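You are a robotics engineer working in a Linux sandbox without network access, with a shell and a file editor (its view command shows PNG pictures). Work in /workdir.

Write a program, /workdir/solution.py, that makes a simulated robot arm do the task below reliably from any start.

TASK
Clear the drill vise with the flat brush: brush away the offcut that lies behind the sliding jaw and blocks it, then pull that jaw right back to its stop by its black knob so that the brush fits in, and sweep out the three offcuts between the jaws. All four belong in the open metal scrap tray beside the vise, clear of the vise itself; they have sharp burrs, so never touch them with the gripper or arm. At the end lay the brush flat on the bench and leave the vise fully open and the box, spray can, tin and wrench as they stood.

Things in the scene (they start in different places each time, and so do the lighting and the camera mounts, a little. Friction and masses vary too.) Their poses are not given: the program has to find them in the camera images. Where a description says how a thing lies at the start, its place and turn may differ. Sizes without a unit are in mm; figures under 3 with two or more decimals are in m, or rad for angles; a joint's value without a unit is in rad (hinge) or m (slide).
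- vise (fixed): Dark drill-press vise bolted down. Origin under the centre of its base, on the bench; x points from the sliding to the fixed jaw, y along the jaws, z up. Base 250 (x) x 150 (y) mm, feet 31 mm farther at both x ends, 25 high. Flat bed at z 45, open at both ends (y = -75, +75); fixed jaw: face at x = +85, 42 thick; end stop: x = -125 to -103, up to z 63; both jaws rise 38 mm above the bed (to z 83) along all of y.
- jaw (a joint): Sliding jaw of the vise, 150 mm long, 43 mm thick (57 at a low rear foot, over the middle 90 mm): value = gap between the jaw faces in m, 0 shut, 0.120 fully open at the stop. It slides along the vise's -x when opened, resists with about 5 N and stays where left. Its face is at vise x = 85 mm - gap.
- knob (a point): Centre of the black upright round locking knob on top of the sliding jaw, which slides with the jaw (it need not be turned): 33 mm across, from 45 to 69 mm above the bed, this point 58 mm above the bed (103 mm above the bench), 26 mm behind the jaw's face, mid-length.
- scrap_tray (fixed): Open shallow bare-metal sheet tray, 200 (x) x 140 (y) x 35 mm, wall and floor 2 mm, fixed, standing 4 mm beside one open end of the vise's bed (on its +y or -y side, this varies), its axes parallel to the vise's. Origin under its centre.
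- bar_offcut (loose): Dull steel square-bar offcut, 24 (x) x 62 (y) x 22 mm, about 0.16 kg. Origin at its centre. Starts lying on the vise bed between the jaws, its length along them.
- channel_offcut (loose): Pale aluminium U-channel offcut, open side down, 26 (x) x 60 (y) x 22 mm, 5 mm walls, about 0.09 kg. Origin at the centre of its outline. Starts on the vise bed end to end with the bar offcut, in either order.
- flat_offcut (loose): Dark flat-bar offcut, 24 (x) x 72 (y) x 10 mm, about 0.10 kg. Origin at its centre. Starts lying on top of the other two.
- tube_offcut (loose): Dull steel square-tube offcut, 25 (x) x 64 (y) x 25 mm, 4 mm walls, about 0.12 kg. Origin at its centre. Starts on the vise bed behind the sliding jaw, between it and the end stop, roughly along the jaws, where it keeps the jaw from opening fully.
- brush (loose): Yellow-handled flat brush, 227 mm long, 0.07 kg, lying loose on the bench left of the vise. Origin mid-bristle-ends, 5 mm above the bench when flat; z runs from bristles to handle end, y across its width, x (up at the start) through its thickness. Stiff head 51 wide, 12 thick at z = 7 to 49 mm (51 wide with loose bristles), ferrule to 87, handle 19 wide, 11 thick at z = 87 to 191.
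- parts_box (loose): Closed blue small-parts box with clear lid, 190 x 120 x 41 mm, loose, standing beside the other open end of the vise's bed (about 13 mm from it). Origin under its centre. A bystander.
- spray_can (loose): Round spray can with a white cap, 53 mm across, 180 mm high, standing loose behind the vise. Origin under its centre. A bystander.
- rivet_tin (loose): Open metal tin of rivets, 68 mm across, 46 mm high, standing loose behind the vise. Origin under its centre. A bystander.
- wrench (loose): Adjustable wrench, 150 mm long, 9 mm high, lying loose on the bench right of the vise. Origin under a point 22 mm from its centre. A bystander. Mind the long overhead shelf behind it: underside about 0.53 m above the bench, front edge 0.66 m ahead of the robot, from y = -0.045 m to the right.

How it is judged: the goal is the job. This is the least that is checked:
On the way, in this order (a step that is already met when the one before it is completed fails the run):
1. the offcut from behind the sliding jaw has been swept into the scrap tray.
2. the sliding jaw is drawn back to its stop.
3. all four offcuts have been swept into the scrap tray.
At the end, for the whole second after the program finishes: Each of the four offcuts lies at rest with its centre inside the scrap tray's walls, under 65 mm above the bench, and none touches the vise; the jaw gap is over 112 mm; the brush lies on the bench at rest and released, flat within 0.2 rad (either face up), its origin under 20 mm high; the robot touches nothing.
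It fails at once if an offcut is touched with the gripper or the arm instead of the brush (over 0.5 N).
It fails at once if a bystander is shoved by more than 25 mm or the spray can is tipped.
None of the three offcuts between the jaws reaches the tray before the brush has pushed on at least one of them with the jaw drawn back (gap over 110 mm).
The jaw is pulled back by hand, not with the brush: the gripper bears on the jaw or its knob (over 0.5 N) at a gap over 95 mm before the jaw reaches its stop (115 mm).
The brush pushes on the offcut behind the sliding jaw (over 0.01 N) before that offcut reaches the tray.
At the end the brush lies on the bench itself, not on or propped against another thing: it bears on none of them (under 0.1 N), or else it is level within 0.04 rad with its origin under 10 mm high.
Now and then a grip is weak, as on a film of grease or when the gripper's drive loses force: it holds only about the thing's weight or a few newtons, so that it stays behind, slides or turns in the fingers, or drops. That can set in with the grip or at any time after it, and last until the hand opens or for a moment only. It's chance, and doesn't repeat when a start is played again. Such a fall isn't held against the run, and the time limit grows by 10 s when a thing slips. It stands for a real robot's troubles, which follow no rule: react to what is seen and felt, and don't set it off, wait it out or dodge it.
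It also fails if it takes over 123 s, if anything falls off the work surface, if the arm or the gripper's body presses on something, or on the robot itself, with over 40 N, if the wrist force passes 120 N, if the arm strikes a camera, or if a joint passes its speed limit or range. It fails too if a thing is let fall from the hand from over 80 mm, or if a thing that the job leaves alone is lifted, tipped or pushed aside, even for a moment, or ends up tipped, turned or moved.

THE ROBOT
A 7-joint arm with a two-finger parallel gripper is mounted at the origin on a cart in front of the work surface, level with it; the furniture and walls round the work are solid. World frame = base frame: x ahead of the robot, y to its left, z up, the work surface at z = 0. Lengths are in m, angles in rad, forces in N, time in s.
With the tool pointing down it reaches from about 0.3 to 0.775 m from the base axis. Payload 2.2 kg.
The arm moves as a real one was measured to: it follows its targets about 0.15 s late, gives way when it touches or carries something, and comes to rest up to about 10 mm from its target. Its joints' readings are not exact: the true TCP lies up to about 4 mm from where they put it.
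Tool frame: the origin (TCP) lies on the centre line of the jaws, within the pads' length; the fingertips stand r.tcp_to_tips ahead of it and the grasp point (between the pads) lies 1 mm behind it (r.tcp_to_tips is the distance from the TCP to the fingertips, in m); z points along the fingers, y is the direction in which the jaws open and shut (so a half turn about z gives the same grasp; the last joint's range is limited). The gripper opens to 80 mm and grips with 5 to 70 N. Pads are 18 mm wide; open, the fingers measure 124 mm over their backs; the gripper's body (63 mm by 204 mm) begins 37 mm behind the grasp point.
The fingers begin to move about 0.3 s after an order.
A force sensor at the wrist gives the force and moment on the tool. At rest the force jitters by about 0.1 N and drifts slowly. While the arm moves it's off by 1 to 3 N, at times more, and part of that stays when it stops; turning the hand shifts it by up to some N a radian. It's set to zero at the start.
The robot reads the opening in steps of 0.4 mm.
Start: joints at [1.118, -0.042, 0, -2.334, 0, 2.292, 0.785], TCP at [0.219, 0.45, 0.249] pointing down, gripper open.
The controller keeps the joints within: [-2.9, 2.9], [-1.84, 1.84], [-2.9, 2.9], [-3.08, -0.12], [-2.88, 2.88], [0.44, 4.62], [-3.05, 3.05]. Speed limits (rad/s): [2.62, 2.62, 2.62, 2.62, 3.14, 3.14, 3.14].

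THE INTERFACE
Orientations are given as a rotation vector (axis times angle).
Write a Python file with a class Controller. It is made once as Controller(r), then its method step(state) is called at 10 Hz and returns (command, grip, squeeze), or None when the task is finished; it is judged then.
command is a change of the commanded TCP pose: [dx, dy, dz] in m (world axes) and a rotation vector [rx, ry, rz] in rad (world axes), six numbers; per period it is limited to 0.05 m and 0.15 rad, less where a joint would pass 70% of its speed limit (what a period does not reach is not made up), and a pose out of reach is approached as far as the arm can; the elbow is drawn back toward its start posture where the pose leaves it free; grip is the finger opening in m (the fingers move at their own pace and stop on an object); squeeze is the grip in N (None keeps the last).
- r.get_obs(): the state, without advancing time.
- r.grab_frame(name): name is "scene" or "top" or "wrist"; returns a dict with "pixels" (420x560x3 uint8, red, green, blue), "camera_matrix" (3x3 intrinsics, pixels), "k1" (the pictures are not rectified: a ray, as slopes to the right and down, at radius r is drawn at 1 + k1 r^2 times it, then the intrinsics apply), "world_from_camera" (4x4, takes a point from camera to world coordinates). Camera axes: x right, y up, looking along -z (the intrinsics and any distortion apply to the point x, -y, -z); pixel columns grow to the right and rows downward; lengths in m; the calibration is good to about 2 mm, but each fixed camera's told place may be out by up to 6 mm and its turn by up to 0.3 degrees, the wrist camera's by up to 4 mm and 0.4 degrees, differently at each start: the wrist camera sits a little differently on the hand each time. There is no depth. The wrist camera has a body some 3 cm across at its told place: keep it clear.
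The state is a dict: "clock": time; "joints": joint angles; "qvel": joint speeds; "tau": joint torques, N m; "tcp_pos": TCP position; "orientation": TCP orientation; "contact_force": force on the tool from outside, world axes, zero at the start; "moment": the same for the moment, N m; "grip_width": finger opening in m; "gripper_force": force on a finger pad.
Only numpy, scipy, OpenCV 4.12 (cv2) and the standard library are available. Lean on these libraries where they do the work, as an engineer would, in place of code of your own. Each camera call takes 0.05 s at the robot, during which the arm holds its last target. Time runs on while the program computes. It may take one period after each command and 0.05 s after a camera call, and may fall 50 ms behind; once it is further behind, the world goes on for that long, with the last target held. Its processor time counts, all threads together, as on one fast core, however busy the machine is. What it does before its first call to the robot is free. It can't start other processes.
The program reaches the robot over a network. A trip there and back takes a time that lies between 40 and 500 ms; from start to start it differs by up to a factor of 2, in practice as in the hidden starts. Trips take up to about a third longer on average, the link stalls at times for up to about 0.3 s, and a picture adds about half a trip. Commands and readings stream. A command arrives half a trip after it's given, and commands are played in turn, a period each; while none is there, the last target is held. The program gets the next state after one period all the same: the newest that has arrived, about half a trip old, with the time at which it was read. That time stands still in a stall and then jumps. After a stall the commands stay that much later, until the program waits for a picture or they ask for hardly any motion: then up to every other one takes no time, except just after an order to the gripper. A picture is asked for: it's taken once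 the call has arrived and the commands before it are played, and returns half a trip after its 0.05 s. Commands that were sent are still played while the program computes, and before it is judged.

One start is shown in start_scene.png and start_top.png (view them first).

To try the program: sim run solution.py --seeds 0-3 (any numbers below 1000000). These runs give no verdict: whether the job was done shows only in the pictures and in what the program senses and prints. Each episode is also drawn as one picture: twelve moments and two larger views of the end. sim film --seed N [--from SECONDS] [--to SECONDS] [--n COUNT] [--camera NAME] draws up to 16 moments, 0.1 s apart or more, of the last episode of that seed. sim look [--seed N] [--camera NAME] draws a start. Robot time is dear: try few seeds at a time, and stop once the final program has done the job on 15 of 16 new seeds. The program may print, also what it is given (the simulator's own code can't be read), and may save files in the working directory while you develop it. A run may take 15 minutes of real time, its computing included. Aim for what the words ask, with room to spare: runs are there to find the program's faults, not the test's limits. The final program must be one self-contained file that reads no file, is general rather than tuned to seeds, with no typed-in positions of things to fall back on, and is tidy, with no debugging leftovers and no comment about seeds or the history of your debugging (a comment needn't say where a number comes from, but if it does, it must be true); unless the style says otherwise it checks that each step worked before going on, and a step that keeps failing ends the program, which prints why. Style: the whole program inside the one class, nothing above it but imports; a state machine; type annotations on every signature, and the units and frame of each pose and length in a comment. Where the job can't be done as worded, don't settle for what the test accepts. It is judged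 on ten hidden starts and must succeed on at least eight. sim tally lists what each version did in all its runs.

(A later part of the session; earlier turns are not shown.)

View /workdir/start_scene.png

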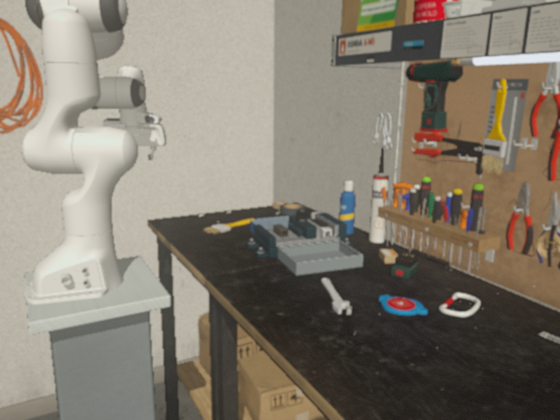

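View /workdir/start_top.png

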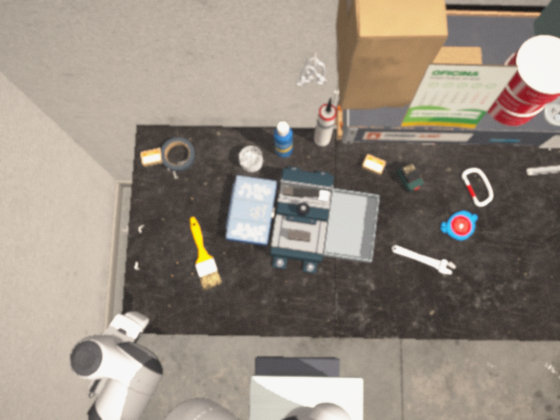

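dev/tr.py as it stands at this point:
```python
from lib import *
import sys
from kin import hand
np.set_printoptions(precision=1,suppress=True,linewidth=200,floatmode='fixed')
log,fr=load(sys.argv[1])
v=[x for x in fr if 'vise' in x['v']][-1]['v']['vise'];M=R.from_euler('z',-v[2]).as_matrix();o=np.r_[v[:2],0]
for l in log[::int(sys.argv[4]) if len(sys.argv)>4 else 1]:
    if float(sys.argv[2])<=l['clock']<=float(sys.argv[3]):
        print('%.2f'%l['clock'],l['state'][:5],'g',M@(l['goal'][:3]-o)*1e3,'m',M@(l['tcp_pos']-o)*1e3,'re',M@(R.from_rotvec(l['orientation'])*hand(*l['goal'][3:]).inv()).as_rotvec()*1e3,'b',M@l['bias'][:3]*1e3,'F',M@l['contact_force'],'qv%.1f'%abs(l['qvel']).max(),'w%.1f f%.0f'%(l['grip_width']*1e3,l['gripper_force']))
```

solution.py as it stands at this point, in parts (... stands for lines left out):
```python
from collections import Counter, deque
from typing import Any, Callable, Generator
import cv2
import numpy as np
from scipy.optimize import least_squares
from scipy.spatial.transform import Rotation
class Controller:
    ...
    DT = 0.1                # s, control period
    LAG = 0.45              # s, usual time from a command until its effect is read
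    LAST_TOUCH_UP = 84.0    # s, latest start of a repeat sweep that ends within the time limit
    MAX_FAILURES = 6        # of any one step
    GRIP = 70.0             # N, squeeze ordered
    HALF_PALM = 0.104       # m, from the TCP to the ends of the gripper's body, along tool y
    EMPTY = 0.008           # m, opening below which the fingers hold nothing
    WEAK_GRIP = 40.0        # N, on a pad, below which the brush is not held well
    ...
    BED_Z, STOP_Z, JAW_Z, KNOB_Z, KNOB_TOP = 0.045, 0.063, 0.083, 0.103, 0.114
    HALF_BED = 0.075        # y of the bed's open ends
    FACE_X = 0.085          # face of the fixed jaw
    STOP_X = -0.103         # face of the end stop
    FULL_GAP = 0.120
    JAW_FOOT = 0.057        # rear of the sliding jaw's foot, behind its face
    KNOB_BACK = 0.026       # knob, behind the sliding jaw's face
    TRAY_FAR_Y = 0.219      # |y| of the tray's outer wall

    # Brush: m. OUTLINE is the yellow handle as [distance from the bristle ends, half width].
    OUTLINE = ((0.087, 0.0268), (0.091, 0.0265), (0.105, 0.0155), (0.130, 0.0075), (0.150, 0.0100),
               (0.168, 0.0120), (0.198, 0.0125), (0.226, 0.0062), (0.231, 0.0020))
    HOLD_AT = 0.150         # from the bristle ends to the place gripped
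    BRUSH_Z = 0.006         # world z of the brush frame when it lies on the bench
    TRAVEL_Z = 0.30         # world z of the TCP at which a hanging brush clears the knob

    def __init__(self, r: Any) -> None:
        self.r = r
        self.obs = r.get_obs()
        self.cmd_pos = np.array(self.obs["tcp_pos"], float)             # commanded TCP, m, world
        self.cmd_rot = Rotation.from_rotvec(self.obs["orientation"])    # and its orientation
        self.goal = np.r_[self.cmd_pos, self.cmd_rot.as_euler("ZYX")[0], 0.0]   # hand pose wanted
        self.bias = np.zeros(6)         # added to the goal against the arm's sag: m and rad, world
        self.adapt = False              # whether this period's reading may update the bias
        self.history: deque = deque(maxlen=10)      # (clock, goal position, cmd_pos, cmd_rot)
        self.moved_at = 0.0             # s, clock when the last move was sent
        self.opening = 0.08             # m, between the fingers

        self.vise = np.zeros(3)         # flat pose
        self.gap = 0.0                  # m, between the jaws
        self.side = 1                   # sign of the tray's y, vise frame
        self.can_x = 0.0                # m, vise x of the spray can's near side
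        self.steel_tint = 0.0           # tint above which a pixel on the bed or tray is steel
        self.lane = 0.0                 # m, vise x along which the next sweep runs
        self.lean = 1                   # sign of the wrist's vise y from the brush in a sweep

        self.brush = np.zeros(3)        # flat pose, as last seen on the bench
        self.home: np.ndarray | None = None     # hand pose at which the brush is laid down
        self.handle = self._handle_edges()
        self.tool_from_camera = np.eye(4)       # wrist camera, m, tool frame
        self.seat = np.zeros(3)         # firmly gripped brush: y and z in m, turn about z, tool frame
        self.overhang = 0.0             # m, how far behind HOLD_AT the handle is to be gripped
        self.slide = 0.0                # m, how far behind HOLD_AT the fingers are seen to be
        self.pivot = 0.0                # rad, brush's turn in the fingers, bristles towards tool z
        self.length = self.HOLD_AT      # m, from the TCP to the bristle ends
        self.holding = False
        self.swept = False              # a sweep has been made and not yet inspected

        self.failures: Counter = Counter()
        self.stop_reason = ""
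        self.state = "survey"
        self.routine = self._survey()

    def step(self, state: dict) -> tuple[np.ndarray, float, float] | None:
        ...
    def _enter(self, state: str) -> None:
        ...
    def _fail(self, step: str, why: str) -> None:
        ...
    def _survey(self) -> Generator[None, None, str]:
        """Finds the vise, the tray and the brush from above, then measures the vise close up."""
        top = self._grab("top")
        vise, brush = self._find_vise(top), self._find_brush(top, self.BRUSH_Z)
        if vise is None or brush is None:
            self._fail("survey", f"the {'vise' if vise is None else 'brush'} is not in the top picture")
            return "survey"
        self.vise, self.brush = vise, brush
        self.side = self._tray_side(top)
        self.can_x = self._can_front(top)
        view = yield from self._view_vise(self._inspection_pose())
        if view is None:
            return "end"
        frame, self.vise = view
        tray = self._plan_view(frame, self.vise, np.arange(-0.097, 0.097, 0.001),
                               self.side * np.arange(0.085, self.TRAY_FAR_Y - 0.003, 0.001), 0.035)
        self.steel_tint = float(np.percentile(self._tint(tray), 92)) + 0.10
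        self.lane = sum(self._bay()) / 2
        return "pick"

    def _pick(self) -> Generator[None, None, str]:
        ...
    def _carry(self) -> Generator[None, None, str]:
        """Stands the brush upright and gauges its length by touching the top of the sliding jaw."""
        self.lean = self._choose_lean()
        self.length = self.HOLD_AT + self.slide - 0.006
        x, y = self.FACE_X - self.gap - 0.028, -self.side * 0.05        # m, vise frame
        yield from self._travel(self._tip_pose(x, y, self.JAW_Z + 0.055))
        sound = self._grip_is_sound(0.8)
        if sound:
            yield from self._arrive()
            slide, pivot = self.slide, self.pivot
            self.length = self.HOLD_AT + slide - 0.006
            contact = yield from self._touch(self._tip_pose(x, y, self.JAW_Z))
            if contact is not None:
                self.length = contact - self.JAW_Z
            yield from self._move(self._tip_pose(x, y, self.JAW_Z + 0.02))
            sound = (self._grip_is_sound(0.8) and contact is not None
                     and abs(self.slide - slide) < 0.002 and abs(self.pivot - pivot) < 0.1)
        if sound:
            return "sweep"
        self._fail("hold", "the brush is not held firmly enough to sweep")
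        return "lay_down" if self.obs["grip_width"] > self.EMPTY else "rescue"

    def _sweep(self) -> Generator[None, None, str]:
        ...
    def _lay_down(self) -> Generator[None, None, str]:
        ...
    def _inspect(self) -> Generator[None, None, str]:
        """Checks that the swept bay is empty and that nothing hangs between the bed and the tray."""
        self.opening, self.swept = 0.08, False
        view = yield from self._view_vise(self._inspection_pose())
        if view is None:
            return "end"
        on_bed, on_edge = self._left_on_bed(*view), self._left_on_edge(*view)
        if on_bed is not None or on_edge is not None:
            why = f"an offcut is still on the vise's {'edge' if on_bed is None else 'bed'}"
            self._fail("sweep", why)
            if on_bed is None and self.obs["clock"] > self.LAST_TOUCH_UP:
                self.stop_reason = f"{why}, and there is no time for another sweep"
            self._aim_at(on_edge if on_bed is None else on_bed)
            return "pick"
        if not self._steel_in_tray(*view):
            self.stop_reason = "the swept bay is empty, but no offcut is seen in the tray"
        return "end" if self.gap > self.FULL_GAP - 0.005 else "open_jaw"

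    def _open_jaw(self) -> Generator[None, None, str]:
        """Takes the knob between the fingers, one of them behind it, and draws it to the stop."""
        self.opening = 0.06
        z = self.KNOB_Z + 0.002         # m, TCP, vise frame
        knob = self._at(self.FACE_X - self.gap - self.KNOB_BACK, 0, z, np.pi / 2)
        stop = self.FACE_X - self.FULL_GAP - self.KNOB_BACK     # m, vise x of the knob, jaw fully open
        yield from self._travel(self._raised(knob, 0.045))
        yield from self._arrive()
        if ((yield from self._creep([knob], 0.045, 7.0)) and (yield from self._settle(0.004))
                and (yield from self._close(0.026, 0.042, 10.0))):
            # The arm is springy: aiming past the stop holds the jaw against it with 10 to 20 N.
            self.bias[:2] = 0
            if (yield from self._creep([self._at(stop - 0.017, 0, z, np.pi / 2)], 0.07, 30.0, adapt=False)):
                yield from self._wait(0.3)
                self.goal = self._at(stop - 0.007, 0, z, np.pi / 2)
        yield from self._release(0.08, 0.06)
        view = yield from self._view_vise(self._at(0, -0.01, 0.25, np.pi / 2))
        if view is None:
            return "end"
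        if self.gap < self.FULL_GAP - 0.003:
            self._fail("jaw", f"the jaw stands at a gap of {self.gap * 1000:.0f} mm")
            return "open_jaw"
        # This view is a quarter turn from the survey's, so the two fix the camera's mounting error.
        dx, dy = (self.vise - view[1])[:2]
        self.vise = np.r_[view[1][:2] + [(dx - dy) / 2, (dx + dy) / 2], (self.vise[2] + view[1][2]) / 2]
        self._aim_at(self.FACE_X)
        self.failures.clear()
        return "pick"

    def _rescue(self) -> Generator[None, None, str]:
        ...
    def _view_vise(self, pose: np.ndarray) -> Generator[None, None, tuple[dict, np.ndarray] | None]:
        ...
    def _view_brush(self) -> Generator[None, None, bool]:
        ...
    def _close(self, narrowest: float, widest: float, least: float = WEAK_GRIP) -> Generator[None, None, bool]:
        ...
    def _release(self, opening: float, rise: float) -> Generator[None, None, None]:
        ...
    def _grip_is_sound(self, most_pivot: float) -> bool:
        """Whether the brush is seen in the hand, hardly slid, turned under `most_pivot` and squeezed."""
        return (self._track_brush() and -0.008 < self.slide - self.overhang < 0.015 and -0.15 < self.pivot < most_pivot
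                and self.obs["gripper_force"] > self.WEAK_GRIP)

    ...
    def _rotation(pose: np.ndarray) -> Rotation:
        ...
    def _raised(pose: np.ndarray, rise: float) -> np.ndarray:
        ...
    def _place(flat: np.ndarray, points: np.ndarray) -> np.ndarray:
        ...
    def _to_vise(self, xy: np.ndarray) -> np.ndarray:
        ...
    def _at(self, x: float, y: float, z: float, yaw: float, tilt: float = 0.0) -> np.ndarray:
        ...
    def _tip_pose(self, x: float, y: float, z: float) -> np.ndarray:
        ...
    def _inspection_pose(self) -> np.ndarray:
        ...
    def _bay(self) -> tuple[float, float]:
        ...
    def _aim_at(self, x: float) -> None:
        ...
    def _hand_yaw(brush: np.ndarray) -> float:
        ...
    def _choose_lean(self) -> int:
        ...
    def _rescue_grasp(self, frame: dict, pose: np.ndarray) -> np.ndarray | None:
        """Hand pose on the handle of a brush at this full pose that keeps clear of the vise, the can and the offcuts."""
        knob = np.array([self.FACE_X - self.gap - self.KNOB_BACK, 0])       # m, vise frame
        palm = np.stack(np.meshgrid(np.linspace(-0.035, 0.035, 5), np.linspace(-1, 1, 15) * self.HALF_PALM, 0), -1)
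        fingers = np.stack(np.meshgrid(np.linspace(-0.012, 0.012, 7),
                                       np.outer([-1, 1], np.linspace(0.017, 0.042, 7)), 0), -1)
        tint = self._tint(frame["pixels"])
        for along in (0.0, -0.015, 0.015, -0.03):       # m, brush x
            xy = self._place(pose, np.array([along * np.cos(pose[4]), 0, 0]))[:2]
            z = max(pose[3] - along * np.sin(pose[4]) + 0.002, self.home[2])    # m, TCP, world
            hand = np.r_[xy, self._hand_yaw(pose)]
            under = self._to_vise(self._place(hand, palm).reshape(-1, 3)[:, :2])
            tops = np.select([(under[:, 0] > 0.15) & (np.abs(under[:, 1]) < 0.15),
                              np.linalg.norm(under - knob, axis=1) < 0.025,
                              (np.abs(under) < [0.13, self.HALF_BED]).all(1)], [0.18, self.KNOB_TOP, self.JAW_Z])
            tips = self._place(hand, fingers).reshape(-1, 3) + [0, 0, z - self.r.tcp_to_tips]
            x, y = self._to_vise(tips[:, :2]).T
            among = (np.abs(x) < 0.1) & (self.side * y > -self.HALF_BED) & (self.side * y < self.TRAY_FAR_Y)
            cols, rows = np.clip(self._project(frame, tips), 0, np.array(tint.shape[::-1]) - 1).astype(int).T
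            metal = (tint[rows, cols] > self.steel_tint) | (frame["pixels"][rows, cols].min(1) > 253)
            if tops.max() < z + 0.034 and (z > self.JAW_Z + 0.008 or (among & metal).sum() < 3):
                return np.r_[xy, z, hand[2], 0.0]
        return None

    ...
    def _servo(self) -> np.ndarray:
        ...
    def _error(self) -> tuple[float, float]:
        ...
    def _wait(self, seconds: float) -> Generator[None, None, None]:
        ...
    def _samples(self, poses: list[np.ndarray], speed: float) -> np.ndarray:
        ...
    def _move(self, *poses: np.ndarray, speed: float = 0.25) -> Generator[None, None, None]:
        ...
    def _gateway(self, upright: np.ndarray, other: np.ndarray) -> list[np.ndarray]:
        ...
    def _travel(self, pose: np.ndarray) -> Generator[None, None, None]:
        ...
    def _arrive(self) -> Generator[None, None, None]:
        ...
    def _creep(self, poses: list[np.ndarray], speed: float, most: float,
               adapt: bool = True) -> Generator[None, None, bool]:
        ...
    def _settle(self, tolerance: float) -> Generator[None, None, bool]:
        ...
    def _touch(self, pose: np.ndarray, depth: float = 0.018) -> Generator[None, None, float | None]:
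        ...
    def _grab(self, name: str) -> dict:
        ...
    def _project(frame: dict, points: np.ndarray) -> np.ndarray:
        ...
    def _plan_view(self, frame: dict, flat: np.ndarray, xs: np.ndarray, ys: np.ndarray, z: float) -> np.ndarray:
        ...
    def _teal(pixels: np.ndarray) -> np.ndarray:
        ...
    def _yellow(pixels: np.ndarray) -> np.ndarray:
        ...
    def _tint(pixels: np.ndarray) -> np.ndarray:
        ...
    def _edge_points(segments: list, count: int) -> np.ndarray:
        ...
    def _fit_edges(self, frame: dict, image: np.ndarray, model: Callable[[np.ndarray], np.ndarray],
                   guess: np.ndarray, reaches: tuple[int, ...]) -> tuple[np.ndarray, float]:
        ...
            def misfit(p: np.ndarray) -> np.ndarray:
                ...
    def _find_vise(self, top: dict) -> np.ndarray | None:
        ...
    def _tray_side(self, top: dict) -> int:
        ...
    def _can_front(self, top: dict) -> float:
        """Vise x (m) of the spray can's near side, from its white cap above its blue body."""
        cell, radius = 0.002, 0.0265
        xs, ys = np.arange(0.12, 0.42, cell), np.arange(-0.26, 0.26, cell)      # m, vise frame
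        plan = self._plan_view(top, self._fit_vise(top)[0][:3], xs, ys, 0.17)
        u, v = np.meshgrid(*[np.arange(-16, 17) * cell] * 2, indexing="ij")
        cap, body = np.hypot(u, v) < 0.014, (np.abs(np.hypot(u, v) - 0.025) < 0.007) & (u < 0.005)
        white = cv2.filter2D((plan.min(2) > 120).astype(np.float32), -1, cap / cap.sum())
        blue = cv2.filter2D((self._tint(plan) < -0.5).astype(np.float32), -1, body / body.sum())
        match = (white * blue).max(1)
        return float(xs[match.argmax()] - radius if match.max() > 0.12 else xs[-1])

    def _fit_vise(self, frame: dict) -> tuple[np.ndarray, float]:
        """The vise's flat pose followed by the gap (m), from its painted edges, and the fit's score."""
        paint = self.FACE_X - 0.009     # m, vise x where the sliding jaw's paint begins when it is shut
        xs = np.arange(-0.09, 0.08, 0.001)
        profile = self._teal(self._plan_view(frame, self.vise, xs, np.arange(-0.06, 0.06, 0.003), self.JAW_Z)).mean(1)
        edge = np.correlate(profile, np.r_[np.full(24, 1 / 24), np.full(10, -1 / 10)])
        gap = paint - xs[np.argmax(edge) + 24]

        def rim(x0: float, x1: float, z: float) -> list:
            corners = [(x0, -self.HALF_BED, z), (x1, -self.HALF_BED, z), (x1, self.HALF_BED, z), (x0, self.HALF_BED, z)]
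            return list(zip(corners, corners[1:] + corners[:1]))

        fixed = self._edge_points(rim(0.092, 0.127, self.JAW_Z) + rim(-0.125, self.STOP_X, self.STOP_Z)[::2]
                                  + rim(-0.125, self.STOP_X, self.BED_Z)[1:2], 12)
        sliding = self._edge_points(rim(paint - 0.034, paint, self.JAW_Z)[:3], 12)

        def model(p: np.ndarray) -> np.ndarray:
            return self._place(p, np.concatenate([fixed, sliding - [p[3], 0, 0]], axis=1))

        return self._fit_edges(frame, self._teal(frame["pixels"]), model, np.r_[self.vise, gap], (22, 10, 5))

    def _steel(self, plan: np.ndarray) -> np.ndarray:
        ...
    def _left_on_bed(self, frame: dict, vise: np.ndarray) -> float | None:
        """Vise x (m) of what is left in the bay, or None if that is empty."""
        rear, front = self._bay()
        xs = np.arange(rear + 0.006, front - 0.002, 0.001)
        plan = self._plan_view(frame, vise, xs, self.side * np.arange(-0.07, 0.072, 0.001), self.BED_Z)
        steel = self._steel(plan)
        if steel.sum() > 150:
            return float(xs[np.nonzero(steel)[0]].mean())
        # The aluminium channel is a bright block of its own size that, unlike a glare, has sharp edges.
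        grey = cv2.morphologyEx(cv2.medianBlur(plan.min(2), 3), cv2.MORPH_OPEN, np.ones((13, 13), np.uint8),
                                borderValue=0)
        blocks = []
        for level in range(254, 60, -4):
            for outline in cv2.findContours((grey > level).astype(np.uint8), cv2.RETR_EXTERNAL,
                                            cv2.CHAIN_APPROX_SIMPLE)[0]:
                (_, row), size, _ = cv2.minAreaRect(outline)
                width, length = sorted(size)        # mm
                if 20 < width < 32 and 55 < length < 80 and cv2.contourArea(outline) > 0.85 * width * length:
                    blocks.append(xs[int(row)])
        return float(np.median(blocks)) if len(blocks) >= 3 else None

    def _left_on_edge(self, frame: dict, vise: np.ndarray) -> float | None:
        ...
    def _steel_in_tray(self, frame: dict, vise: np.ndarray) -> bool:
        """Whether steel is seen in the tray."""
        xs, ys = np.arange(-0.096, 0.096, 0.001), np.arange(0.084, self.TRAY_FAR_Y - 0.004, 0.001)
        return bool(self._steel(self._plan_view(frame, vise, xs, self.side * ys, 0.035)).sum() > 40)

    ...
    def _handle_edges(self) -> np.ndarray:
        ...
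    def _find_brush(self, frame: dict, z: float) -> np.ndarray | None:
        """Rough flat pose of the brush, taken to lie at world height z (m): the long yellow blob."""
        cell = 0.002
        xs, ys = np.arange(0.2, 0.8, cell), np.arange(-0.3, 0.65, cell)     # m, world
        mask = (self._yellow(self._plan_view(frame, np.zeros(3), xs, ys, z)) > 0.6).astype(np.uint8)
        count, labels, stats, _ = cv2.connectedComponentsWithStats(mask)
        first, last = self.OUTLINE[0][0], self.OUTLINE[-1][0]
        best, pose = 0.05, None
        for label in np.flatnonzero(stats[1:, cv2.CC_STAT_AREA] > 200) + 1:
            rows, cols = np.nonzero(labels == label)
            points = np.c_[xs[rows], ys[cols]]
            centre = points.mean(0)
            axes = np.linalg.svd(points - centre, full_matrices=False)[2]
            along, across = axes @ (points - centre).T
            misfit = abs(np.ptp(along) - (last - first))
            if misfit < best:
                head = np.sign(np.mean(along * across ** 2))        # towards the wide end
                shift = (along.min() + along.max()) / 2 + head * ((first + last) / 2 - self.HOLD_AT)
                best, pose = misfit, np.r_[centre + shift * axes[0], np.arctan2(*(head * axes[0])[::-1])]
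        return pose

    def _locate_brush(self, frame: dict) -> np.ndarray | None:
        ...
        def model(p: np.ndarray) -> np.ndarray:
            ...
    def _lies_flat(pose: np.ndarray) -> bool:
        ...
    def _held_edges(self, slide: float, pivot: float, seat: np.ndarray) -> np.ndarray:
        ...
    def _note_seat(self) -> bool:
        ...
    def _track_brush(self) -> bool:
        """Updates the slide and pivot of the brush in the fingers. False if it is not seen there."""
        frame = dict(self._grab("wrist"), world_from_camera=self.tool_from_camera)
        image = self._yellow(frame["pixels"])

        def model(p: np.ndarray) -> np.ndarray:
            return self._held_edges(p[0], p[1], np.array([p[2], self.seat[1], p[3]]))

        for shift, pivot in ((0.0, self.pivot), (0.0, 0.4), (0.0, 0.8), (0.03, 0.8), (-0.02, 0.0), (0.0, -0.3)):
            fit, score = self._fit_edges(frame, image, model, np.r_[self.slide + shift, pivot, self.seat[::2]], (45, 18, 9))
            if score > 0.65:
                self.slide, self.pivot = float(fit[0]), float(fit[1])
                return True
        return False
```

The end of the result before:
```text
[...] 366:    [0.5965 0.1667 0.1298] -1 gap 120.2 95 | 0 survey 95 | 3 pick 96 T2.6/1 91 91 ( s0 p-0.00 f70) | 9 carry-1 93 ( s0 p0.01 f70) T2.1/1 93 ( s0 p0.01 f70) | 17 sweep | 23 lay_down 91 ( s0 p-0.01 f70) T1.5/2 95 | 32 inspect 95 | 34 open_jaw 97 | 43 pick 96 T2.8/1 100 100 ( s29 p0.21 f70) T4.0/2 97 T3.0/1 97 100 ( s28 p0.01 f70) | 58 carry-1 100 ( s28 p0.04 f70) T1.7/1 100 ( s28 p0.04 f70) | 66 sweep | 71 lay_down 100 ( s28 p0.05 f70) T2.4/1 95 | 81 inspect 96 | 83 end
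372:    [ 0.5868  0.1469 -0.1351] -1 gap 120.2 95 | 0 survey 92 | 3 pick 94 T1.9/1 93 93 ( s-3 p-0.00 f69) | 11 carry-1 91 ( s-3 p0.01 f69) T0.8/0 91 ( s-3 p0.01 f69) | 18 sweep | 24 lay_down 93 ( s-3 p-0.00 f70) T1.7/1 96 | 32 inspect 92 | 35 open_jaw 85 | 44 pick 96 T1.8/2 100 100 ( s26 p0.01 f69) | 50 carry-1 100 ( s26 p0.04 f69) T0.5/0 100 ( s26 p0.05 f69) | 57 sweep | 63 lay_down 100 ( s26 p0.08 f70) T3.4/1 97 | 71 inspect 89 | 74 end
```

```bash
cd /workdir/dev && python3 tr.py 203 39 43.5 1 | cut -c1-190; echo; python3 tr.py 207 35 39 1 | cut -c1-190
```

```text
39.06 open_ g [ 16.3   0.0 105.0] m [ 14.9  -0.6 106.4] re [-4.2  0.7  0.3] b [ 6.5  3.2 -2.1] F [ 0.4 -0.1 -0.4] qv0.1 w60.1 f0
39.17 open_ g [ 16.3   0.0 105.0] m [ 15.7  -0.3 105.2] re [-2.7 -0.1 -0.2] b [ 6.5  3.2 -2.1] F [ 0.3  0.2 -0.2] qv0.0 w60.1 f0
39.25 open_ g [ 16.3   0.0 105.0] m [ 16.4  -0.1 105.8] re [-1.3 -1.1 -0.5] b [ 6.5  3.2 -2.1] F [0.3 0.3 0.2] qv0.0 w60.1 f0
39.38 open_ g [ 16.3   0.0 105.0] m [ 16.9   0.2 106.2] re [ 0.4 -1.6 -0.9] b [ 6.5  3.2 -2.1] F [0.1 0.1 0.2] qv0.0 w60.1 f0
39.47 open_ g [ 16.3   0.0 105.0] m [ 16.8   0.3 106.1] re [ 1.2 -1.2 -1.1] b [ 6.5  3.2 -2.1] F [-0.1 -0.1  0.1] qv0.0 w60.1 f0
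39.58 open_ g [ 16.3   0.0 105.0] m [ 16.7   0.4 106.1] re [ 2.1 -0.8 -1.5] b [ 6.5  3.2 -2.1] F [-0.0  0.4  0.4] qv0.0 w60.1 f0
39.66 open_ g [ 16.3   0.0 105.0] m [ 16.7   0.5 106.1] re [ 2.7 -0.5 -1.8] b [ 6.5  3.2 -2.1] F [0.1 0.1 0.5] qv0.0 w60.1 f0
39.77 open_ g [ 16.3   0.0 105.0] m [ 16.7   0.6 106.1] re [ 3.5 -0.2 -2.2] b [ 6.5  3.2 -2.1] F [-0.0  0.1  0.4] qv0.0 w56.7 f0
39.85 open_ g [ 16.3   0.0 105.0] m [ 16.6   0.6 106.0] re [ 4.0  0.1 -2.5] b [ 6.5  3.2 -2.1] F [ 0.0 -0.1  0.4] qv0.0 w49.1 f0
39.85 open_ g [ 16.3   0.0 105.0] m [ 16.6   0.6 106.0] re [ 4.0  0.1 -2.5] b [ 6.5  3.2 -2.1] F [ 0.0 -0.1  0.4] qv0.0 w49.1 f0
40.08 open_ g [  9.7   0.0 105.0] m [ 17.0   0.8 106.0] re [ 5.8 -0.7 -3.4] b [ 0.0  0.0 -2.1] F [-1.3 -0.5  1.4] qv0.0 w32.1 f70
40.17 open_ g [  3.0   0.0 105.0] m [ 17.0   0.7 106.0] re [ 6.2 -0.5 -3.6] b [ 0.0  0.0 -2.1] F [-1.9 -1.1  3.4] qv0.0 w32.1 f70
40.24 open_ g [ -3.6   0.0 105.0] m [ 17.0   0.7 106.0] re [ 6.5 -0.4 -3.7] b [ 0.0  0.0 -2.1] F [-1.9 -0.9  3.6] qv0.0 w32.1 f70
40.38 open_ g [-10.3   0.0 105.0] m [ 17.0   0.7 106.0] re [ 7.0 -0.2 -3.9] b [ 0.0  0.0 -2.1] F [-2.2 -1.3  4.0] qv0.0 w32.1 f70
40.39 open_ g [-16.9   0.0 105.0] m [ 17.0   0.8 106.0] re [ 7.0 -0.2 -3.9] b [ 0.0  0.0 -2.1] F [-2.0 -1.2  3.9] qv0.0 w32.1 f70
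40.55 open_ g [-23.6   0.0 105.0] m [ 16.9   0.8 106.0] re [ 7.6  0.2 -4.1] b [ 0.0  0.0 -2.1] F [-1.7 -1.5  5.0] qv0.0 w32.1 f70
40.66 open_ g [-30.2   0.1 105.0] m [ 16.6   0.7 105.8] re [ 8.8 -2.6 -4.0] b [ 0.0  0.0 -2.1] F [ 5.8 -0.3  6.2] qv0.1 w32.1 f70
40.73 open_ g [-36.9   0.1 105.0] m [ 15.6   0.8 105.8] re [ 9.9 -4.7 -3.7] b [ 0.0  0.0 -2.1] F [ 6.6 -0.4  6.4] qv0.1 w32.1 f70
40.87 open_ g [-43.5   0.1 105.0] m [ 10.0   0.8 105.7] re [11.4 -3.7 -3.8] b [ 0.0  0.0 -2.1] F [ 7.0 -1.3  6.6] qv0.2 w32.1 f70
40.94 open_ g [-50.2   0.1 105.0] m [  5.8   0.8 105.7] re [12.6 -3.3 -3.9] b [ 0.0  0.0 -2.1] F [ 7.0 -1.3  6.6] qv0.2 w32.1 f70
41.02 open_ g [-56.8   0.1 105.0] m [  0.5   0.8 105.7] re [14.1 -2.9 -4.1] b [ 0.0  0.0 -2.1] F [ 6.2 -0.9  6.1] qv0.2 w32.1 f70
41.15 open_ g [-63.5   0.1 105.0] m [ -7.8   0.8 105.6] re [16.4 -2.4 -4.3] b [ 0.0  0.0 -2.1] F [ 6.3 -0.7  6.6] qv0.2 w32.1 f70
41.15 open_ g [-70.1   0.1 105.0] m [ -7.8   0.8 105.6] re [16.4 -2.4 -4.3] b [ 0.0  0.0 -2.1] F [ 6.3 -0.7  6.6] qv0.2 w32.1 f70
41.38 open_ g [-76.8   0.1 105.0] m [-22.8   0.8 105.5] re [20.3 -1.7 -4.6] b [ 0.0  0.0 -2.1] F [ 7.1 -0.1  6.4] qv0.2 w32.1 f70
41.44 open_ g [-76.8   0.1 105.0] m [-27.1   0.8 105.5] re [21.2 -1.6 -4.6] b [ 0.0  0.0 -2.1] F [ 6.8 -0.6  4.9] qv0.2 w32.1 f70
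41.56 open_ g [-76.8   0.1 105.0] m [-34.8   0.8 105.5] re [21.8 -1.5 -4.6] b [ 0.0  0.0 -2.1] F [ 5.4 -0.6  6.2] qv0.2 w32.1 f70
41.67 open_ g [-76.8   0.1 105.0] m [-41.4   0.8 105.5] re [21.7 -1.4 -4.6] b [ 0.0  0.0 -2.1] F [ 5.6 -0.4  6.0] qv0.2 w32.1 f70
41.76 open_ g [-66.8   0.1 105.0] m [-46.9   0.8 105.4] re [21.7 -1.4 -4.6] b [ 0.0  0.0 -2.1] F [ 6.0 -1.2  6.4] qv0.2 w32.1 f70
41.87 open_ g [-66.8   0.1 105.0] m [-53.8   0.9 105.4] re [21.5 -1.3 -4.7] b [ 0.0  0.0 -2.1] F [ 5.9 -1.1  5.6] qv0.2 w32.1 f70
41.98 open_ g [-66.8   0.1 105.0] m [-60.2   0.9 105.4] re [22.0 -4.0 -4.6] b [ 0.0  0.0 -2.1] F [ 27.4   2.5 -20.9] qv0.4 w32.1 f70
42.05 open_ g [-66.8   0.1 105.0] m [-60.0   0.9 105.3] re [ 24.2 -11.2  -4.9] b [ 0.0  0.0 -2.1] F [16.1  2.4  1.1] qv0.0 w32.1 f70
42.17 open_ g [-66.8   0.1 105.0] m [-60.0   0.9 105.3] re [ 24.2 -11.3  -4.9] b [ 0.0  0.0 -2.1] F [15.3  1.5  2.1] qv0.0 w32.1 f70
42.23 open_ g [-66.8   0.1 105.0] m [-60.0   0.9 105.4] re [ 24.3 -11.5  -4.9] b [ 0.0  0.0 -2.1] F [13.3  0.6  1.7] qv0.0 w32.1 f70
42.36 open_ g [-66.8   0.1 105.0] m [-59.9   0.9 105.5] re [ 24.3 -11.6  -4.9] b [ 0.0  0.0 -2.1] F [11.3  0.8  1.2] qv0.0 w32.1 f70
42.48 open_ g [-66.8   0.1 111.7] m [-61.5   0.8 104.3] re [23.3 -8.6 -6.5] b [ 0.0  0.0 -2.1] F [0.7 0.5 0.7] qv0.1 w37.0 f0
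42.57 open_ g [-66.8   0.1 125.0] m [-65.0   0.1 101.8] re [20.9 -2.0 -8.1] b [ 0.0  0.0 -2.1] F [-0.5 -0.0 -0.4] qv0.1 w45.4 f0
42.67 open_ g [-66.8   0.1 145.0] m [-66.1  -0.2 101.0] re [20.0  0.2 -9.0] b [ 0.0  0.0 -2.1] F [ 0.2 -0.0 -0.0] qv0.0 w56.3 f0
42.77 open_ g [-66.8   0.1 158.3] m [-66.1  -0.2 101.0] re [20.0  0.2 -9.4] b [ 0.0  0.0 -2.1] F [0.2 0.1 0.0] qv0.0 w65.4 f0
42.88 open_ g [-66.8   0.1 165.0] m [-66.1  -0.2 101.0] re [20.0  0.2 -9.5] b [ 0.0  0.0 -2.1] F [0.1 0.1 0.2] qv0.0 w76.0 f0
42.97 open_ g [-61.1  -0.7 172.1] m [-66.0  -0.1 101.3] re [20.3 -0.3 -9.6] b [ 0.0  0.0 -1.7] F [-0.0  0.2  0.3] qv0.0 w79.4 f0
43.07 open_ g [-49.8  -2.4 186.2] m [-64.5   0.5 105.3] re [23.3 -7.0 -9.8] b [ 0.0  0.0 -1.3] F [-0.4 -0.4 -1.2] qv0.1 w79.8 f0
43.17 open_ g [-32.8  -4.9 207.5] m [-61.2   2.1 117.0] re [ 29.6 -20.2  -9.8] b [ 0.0  0.0 -1.1] F [ 0.1  0.9 -1.8] qv0.3 w80.1 f0
43.27 open_ g [-15.8  -7.5 228.8] m [-59.5   3.2 135.7] re [ 33.5 -26.3  -9.7] b [ 0.0  0.0 -0.9] F [ 0.1  0.8 -0.3] qv0.4 w80.1 f0
43.38 open_ g [ -4.4  -9.1 242.9] m [-60.0   3.3 155.3] re [ 35.4 -27.5  -9.6] b [ 0.0  0.0 -0.7] F [0.6 0.4 0.9] qv0.3 w80.1 f0
43.45 open_ g [  1.2 -10.0 250.0] m [-60.8   3.1 163.9] re [ 35.5 -26.4  -9.3] b [ 0.0  0.0 -0.5] F [1.1 0.3 1.4] qv0.2 w80.1 f0

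35.09 open_ g [  7.8  -2.7 105.0] m [  7.0  -2.7 129.6] re [-4.5  6.2  3.7] b [ 3.6  1.1 -0.5] F [ 0.3  0.2 -0.1] qv0.1 w60.1 f0
35.21 open_ g [  7.8  -2.7 105.0] m [  7.1  -2.7 125.2] re [-4.1  5.6  3.0] b [ 3.6  1.1 -0.3] F [-0.3 -0.6 -0.5] qv0.1 w60.1 f0
35.31 open_ g [  7.8  -2.7 105.0] m [  7.2  -2.6 121.1] re [-3.7  5.2  2.2] b [ 3.6  1.1 -0.1] F [ 0.2 -0.2 -0.6] qv0.1 w60.1 f0
35.38 open_ g [  7.8  -2.7 105.0] m [  7.3  -2.7 117.7] re [-3.5  4.9  1.5] b [ 3.7  1.1 -0.3] F [ 0.1  0.4 -1.0] qv0.1 w60.1 f0
35.51 open_ g [  7.8  -2.7 105.0] m [  7.4  -2.7 112.2] re [-3.1  4.1  0.3] b [ 3.7  1.1 -0.2] F [-0.1 -0.2  0.0] qv0.1 w60.1 f0
35.62 open_ g [  7.8  -2.7 105.0] m [  7.5  -2.8 108.0] re [-2.6  3.2 -0.6] b [ 3.7  1.1 -0.2] F [ 0.4 -0.3  0.2] qv0.1 w60.1 f0
35.69 open_ g [  7.8  -2.7 105.0] m [  7.6  -2.8 106.3] re [-2.4  2.4 -0.7] b [ 3.7  1.1 -0.2] F [-0.0 -0.3 -0.1] qv0.0 w60.1 f0
35.81 open_ g [  7.8  -2.7 105.0] m [  8.0  -2.7 106.1] re [-1.7  0.6 -0.9] b [ 3.7  1.1 -0.2] F [-0.2 -0.1 -0.3] qv0.0 w60.1 f0
35.91 open_ g [  7.8  -2.7 105.0] m [  8.1  -2.6 106.2] re [-1.2 -0.2 -1.0] b [ 3.7  1.1 -0.2] F [-0.2  0.2  0.3] qv0.0 w60.1 f0
36.00 open_ g [  7.8  -2.7 105.0] m [  8.2  -2.6 106.2] re [-0.7 -0.5 -1.1] b [ 3.7  1.1 -0.2] F [-0.1 -0.0 -0.1] qv0.0 w60.1 f0
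36.07 open_ g [  7.8  -2.7 105.0] m [  8.2  -2.6 106.2] re [-0.5 -0.6 -1.2] b [ 3.7  1.1 -0.2] F [ 0.0 -0.1 -0.1] qv0.0 w60.1 f0
36.20 open_ g [  7.8  -2.7 105.0] m [  8.3  -2.5 106.2] re [ 0.0 -0.7 -1.3] b [ 3.7  1.1 -0.2] F [-0.3  0.1 -0.3] qv0.0 w60.1 f0
36.25 open_ g [  7.8  -2.7 105.0] m [  8.3  -2.5 106.2] re [ 0.2 -0.7 -1.4] b [ 3.7  1.1 -0.2] F [-0.0  0.2  0.1] qv0.0 w60.1 f0
36.40 open_ g [  7.8  -2.7 105.0] m [  8.3  -2.5 106.2] re [ 0.7 -0.7 -1.5] b [ 3.7  1.1 -0.2] F [ 0.2 -0.2 -0.2] qv0.0 w52.2 f0
36.52 open_ g [  7.8  -2.7 105.0] m [  8.3  -2.4 106.2] re [ 1.0 -0.6 -1.6] b [ 3.7  1.1 -0.2] F [-0.3  0.1  0.1] qv0.0 w40.8 f0
36.59 open_ g [  7.8  -2.7 105.0] m [  9.9  -2.4 106.3] re [ 1.8 -7.2 -2.0] b [ 3.7  1.1 -0.2] F [ 5.1  0.8 -2.9] qv0.1 w33.6 f3
36.70 open_ g [  1.0  -2.7 105.0] m [ 10.1  -2.4 106.3] re [ 2.2 -8.1 -2.2] b [ 0.0  0.0 -0.2] F [-0.2 -0.2  2.4] qv0.0 w32.1 f70
36.82 open_ g [ -5.8  -2.7 105.0] m [ 10.1  -2.4 106.3] re [ 2.5 -8.1 -2.3] b [ 0.0  0.0 -0.2] F [-0.7 -0.4  3.4] qv0.0 w32.1 f70
36.90 open_ g [-12.7  -2.6 105.0] m [ 10.1  -2.4 106.3] re [ 2.7 -8.0 -2.4] b [ 0.0  0.0 -0.2] F [-0.6 -0.5  3.6] qv0.0 w32.1 f70
36.96 open_ g [-19.5  -2.6 105.0] m [ 10.1  -2.4 106.2] re [ 2.8 -8.0 -2.5] b [ 0.0  0.0 -0.2] F [-0.8 -0.4  3.6] qv0.0 w32.1 f70
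37.12 open_ g [-26.3  -2.6 105.0] m [ 10.1  -2.4 106.2] re [ 3.2 -7.9 -2.6] b [ 0.0  0.0 -0.2] F [-1.0 -0.7  4.3] qv0.0 w32.1 f70
37.20 open_ g [-33.1  -2.6 105.0] m [ 10.0  -2.4 106.2] re [ 3.3 -7.8 -2.7] b [ 0.0  0.0 -0.2] F [ 0.1 -0.5  4.4] qv0.0 w32.1 f70
37.26 open_ g [-40.0  -2.6 105.0] m [  9.9  -2.5 106.1] re [ 3.5 -7.9 -2.7] b [ 0.0  0.0 -0.2] F [4.6 0.3 3.9] qv0.0 w32.1 f70
37.42 open_ g [-46.8  -2.6 105.0] m [  6.3  -2.4 106.0] re [ 4.2 -9.8 -2.1] b [ 0.0  0.0 -0.2] F [6.7 0.1 6.1] qv0.2 w32.1 f70
37.50 open_ g [-53.6  -2.6 105.0] m [  1.5  -2.4 106.0] re [ 4.7 -9.5 -2.0] b [ 0.0  0.0 -0.2] F [ 6.0 -0.6  5.6] qv0.2 w32.1 f70
37.60 open_ g [-60.5  -2.6 105.0] m [ -5.5  -2.4 106.0] re [ 5.3 -9.2 -2.1] b [ 0.0  0.0 -0.2] F [6.7 0.3 4.7] qv0.2 w32.1 f70
37.71 open_ g [-67.3  -2.6 105.0] m [-13.3  -2.4 106.0] re [ 6.0 -9.1 -2.1] b [ 0.0  0.0 -0.2] F [6.3 0.3 5.1] qv0.2 w32.1 f70
37.82 open_ g [-74.1  -2.6 105.0] m [-20.9  -2.4 105.9] re [ 6.6 -9.0 -2.1] b [ 0.0  0.0 -0.2] F [5.2 1.0 4.8] qv0.2 w32.1 f70
37.90 open_ g [-81.0  -2.6 105.0] m [-26.7  -2.4 105.9] re [ 7.0 -9.0 -2.2] b [ 0.0  0.0 -0.2] F [ 5.2 -0.5  4.3] qv0.2 w32.1 f70
37.98 open_ g [-81.0  -2.6 105.0] m [-31.8  -2.4 105.9] re [ 7.4 -8.9 -2.2] b [ 0.0  0.0 -0.2] F [ 5.9 -0.8  5.4] qv0.2 w32.1 f70
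38.09 open_ g [-81.0  -2.6 105.0] m [-39.8  -2.4 105.8] re [ 8.0 -8.8 -2.2] b [ 0.0  0.0 -0.2] F [ 6.7 -0.4  5.2] qv0.2 w32.1 f70
38.19 open_ g [-81.0  -2.6 105.0] m [-46.6  -2.4 105.8] re [ 8.4 -8.7 -2.3] b [ 0.0  0.0 -0.2] F [5.8 0.1 4.5] qv0.2 w32.1 f70
38.31 open_ g [-71.0  -2.6 105.0] m [-54.6  -2.4 105.8] re [ 8.8 -8.7 -2.3] b [ 0.0  0.0 -0.2] F [6.5 0.5 4.5] qv0.2 w32.1 f70
38.41 open_ g [-71.0  -2.6 105.0] m [-60.3  -2.4 105.8] re [  9.6 -12.7  -2.6] b [ 0.0  0.0 -0.2] F [ 26.6   1.7 -23.0] qv0.4 w32.1 f70
38.52 open_ g [-71.0  -2.6 105.0] m [-60.2  -2.4 105.7] re [ 10.5 -20.4  -2.7] b [ 0.0  0.0 -0.2] F [19.5  0.6 -0.5] qv0.0 w32.1 f70
38.60 open_ g [-71.0  -2.6 105.0] m [-60.3  -2.4 105.7] re [ 10.5 -20.4  -2.7] b [ 0.0  0.0 -0.2] F [19.2  0.6 -0.3] qv0.0 w32.1 f70
38.69 open_ g [-71.0  -2.6 105.0] m [-60.2  -2.4 105.7] re [ 10.5 -20.5  -2.7] b [ 0.0  0.0 -0.2] F [19.0  0.3 -0.6] qv0.0 w32.1 f70
38.82 open_ g [-71.0  -2.6 105.0] m [-60.0  -2.4 105.8] re [ 10.6 -20.8  -2.7] b [ 0.0  0.0 -0.2] F [14.0 -0.4 -0.7] qv0.0 w32.1 f70
38.91 open_ g [-71.0  -2.6 105.0] m [-60.2  -2.4 105.7] re [ 10.5 -20.5  -2.7] b [ 0.0  0.0 -0.2] F [10.7  1.7 -6.1] qv0.0 w33.3 f5
```

```bash
cd /workdir && python3 - <<'E'
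s=open('solution.py').read()
def rep(a,b):
    global s
    assert s.count(a)==1,a
    s=s.replace(a,b)
rep('''            # The arm is springy: aiming past the stop holds the jaw against it with 10 to 20 N.
            self.bias[:2] = 0
            if (yield from self._creep([self._at(stop - 0.017, 0, z, np.pi / 2)], 0.07, 30.0, adapt=False)):
                yield from self._wait(0.3)
''','''            # The arm is springy: it aims past the stop, and slows down to meet it gently.
            self.bias[:2] = 0
            near, past = self._at(stop + 0.005, 0, z, np.pi / 2), self._at(stop - 0.016, 0, z, np.pi / 2)
            if ((yield from self._creep([near], 0.07, 25.0, adapt=False))
                    and (yield from self._creep([past], 0.03, 20.0, adapt=False))):
                yield from self._wait(0.3)
''')
rep('''"""Hand pose on the handle of a brush at this full pose that keeps clear of the vise, the can and the offcuts."""''',
    '''"""Hand pose on the handle of a brush at this full pose, clear of the vise, the can and the offcuts."""''')
rep('''            fit, score = self._fit_edges(frame, image, model, np.r_[self.slide + shift, pivot, self.seat[::2]], (45, 18, 9))
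''','''            guess = np.r_[self.slide + shift, pivot, self.seat[::2]]
            fit, score = self._fit_edges(frame, image, model, guess, (45, 18, 9))
''')
rep("count, labels, stats, _ =","_, labels, stats, _ =")
rep('''    BRUSH_Z = 0.006 ''','''    SOFT_TIPS = 0.006       # of loose bristle ends beyond the stiff head
    BRUSH_Z = 0.006 ''')
rep("self.HOLD_AT + self.slide - 0.006","self.HOLD_AT + self.slide - self.SOFT_TIPS")
rep("self.HOLD_AT + slide - 0.006","self.HOLD_AT + slide - self.SOFT_TIPS")
rep("# m, from the TCP to the bristle ends","# m, from the TCP to the tip of the brush's stiff head")
rep('''        return (self._track_brush() and -0.008 < self.slide - self.overhang < 0.015 and -0.15 < self.pivot < most_pivot
                and self.obs["gripper_force"] > self.WEAK_GRIP)''','''        return (self._track_brush() and -0.008 < self.slide - self.overhang < 0.015
                and -0.15 < self.pivot < most_pivot and self.obs["gripper_force"] > self.WEAK_GRIP)''')
rep("under `most_pivot` and squeezed","under `most_pivot` (rad) and squeezed")
rep('''        cell, radius = 0.002, 0.0265
''','''        cell, radius = 0.002, 0.0265        # m
''')
rep('''        cell = 0.002
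''','''        cell = 0.002        # m
''')
rep('''        xs = np.arange(-0.09, 0.08, 0.001)
''','''        xs = np.arange(-0.09, 0.08, 0.001)      # m, vise frame
''')
rep('''        xs = np.arange(rear + 0.006, front - 0.002, 0.001)
''','''        xs = np.arange(rear + 0.006, front - 0.002, 0.001)      # m, vise frame
''')
rep('''np.arange(0.084, self.TRAY_FAR_Y - 0.004, 0.001)
''','''np.arange(0.084, self.TRAY_FAR_Y - 0.004, 0.001)  # m, vise frame
''')
rep('''        palm = np.stack(''','''        # Points (m) under the gripper's body and under the open fingers, level, about the TCP.
        palm = np.stack(''')
rep('''        yield from self._view_vise''' if False else '''        frame, self.vise = view
''','''        frame, self.vise = view
        # The tray is still empty, so its tint (on a grid in m, vise frame) is that of no offcut.
''')
open('solution.py','w').write(s)
E
awk 'length>120{print FILENAME": "FNR}' solution.py; python3 -m pyflakes solution.py 2>&1 | head; sim run solution.py --seeds 300-303
```

```text
seed 300: ran (79.11 s, 0.12 s of it while the program computed)
  peaks (forces smoothed over 0.04 s; joint_speed as a share of its limit): {'wrist_N': 16.99, 'joint_speed': 0.46}
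  printed:
    Done: the vise is clear and open.
seed 301: ran (69.93 s, 0.1 s of it while the program computed)
  peaks (forces smoothed over 0.04 s; joint_speed as a share of its limit): {'wrist_N': 16.05, 'joint_speed': 0.52}
  printed:
    Done: the vise is clear and open.
seed 302: ran (72.03 s, 0.12 s of it while the program computed)
  peaks (forces smoothed over 0.04 s; joint_speed as a share of its limit): {'wrist_N': 14.29, 'joint_speed': 0.54}
  printed:
    Done: the vise is clear and open.
seed 303: ran (77.07 s, 0.39 s of it while the program computed)
  peaks (forces smoothed over 0.04 s; joint_speed as a share of its limit): {'wrist_N': 15.77, 'joint_speed': 0.45}
  printed:
    Done: the vise is clear and open.
seed 300 drawn, picture: /workdir/pics/film_63_300.png
seed 301 drawn, picture: /workdir/pics/film_63_301.png
seed 302 drawn, picture: /workdir/pics/film_63_302.png
seed 303 drawn, picture: /workdir/pics/film_63_303.png
4 run
```

View /workdir/pics/film_63_300.png

```bash
cd /workdir && python3 -c "
import cv2;print(cv2.imread('pics/film_63_300.png').shape)"; sim film --help | head -20
```

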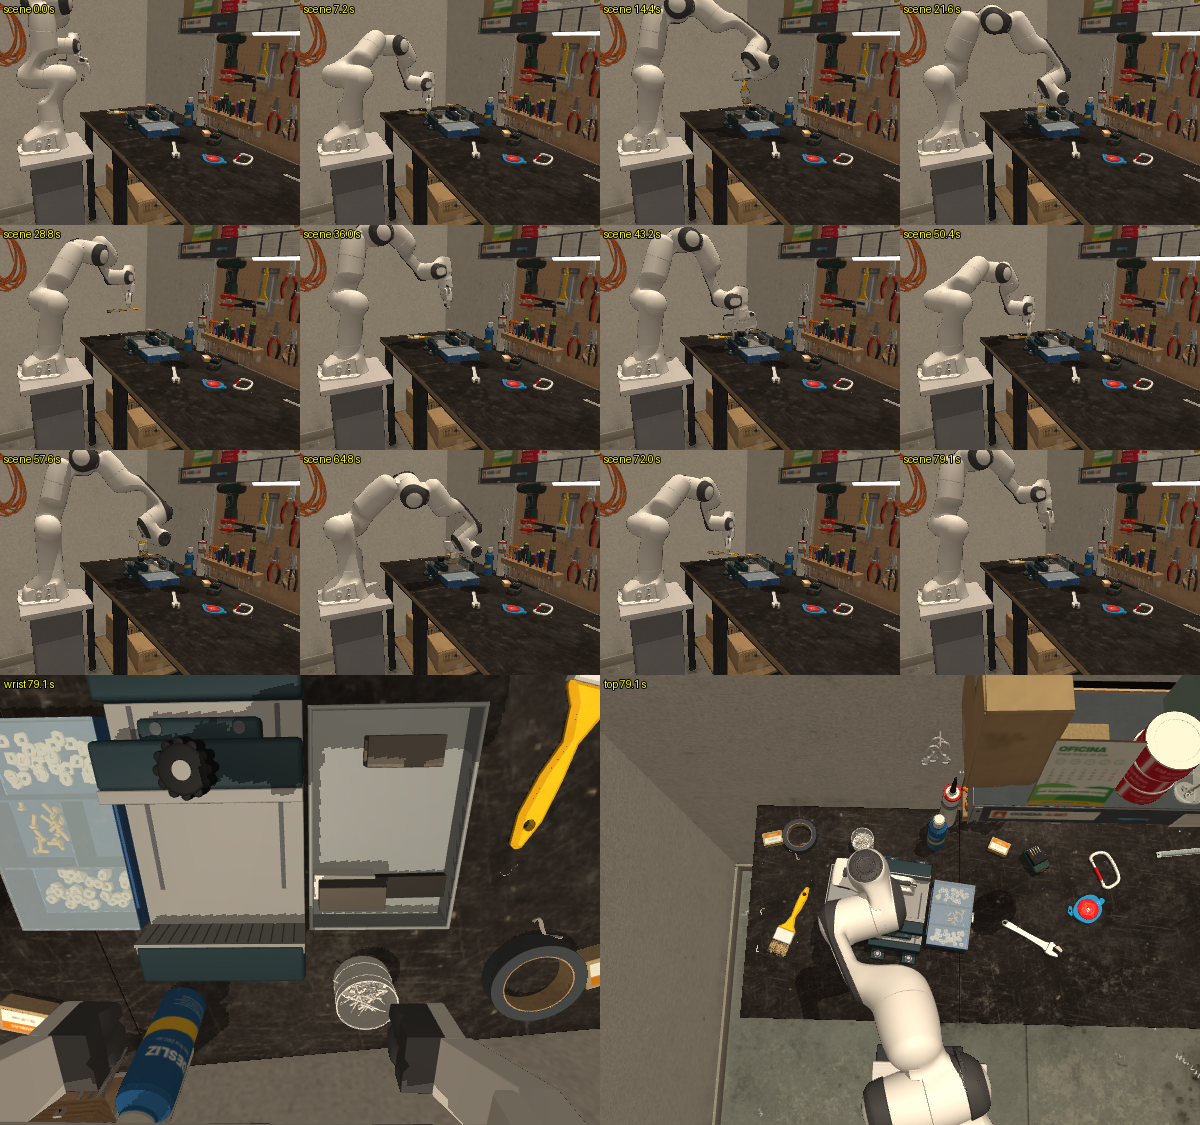

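```text
(1125, 1200, 3)
usage: sim film [-h] [--seed SEED] [--from START] [--to STOP] [--n N]
                [--camera CAMERA]

options:
  -h, --help       show this help message and exit
  --seed SEED
  --from START
  --to STOP
  --n N
  --camera CAMERA
```

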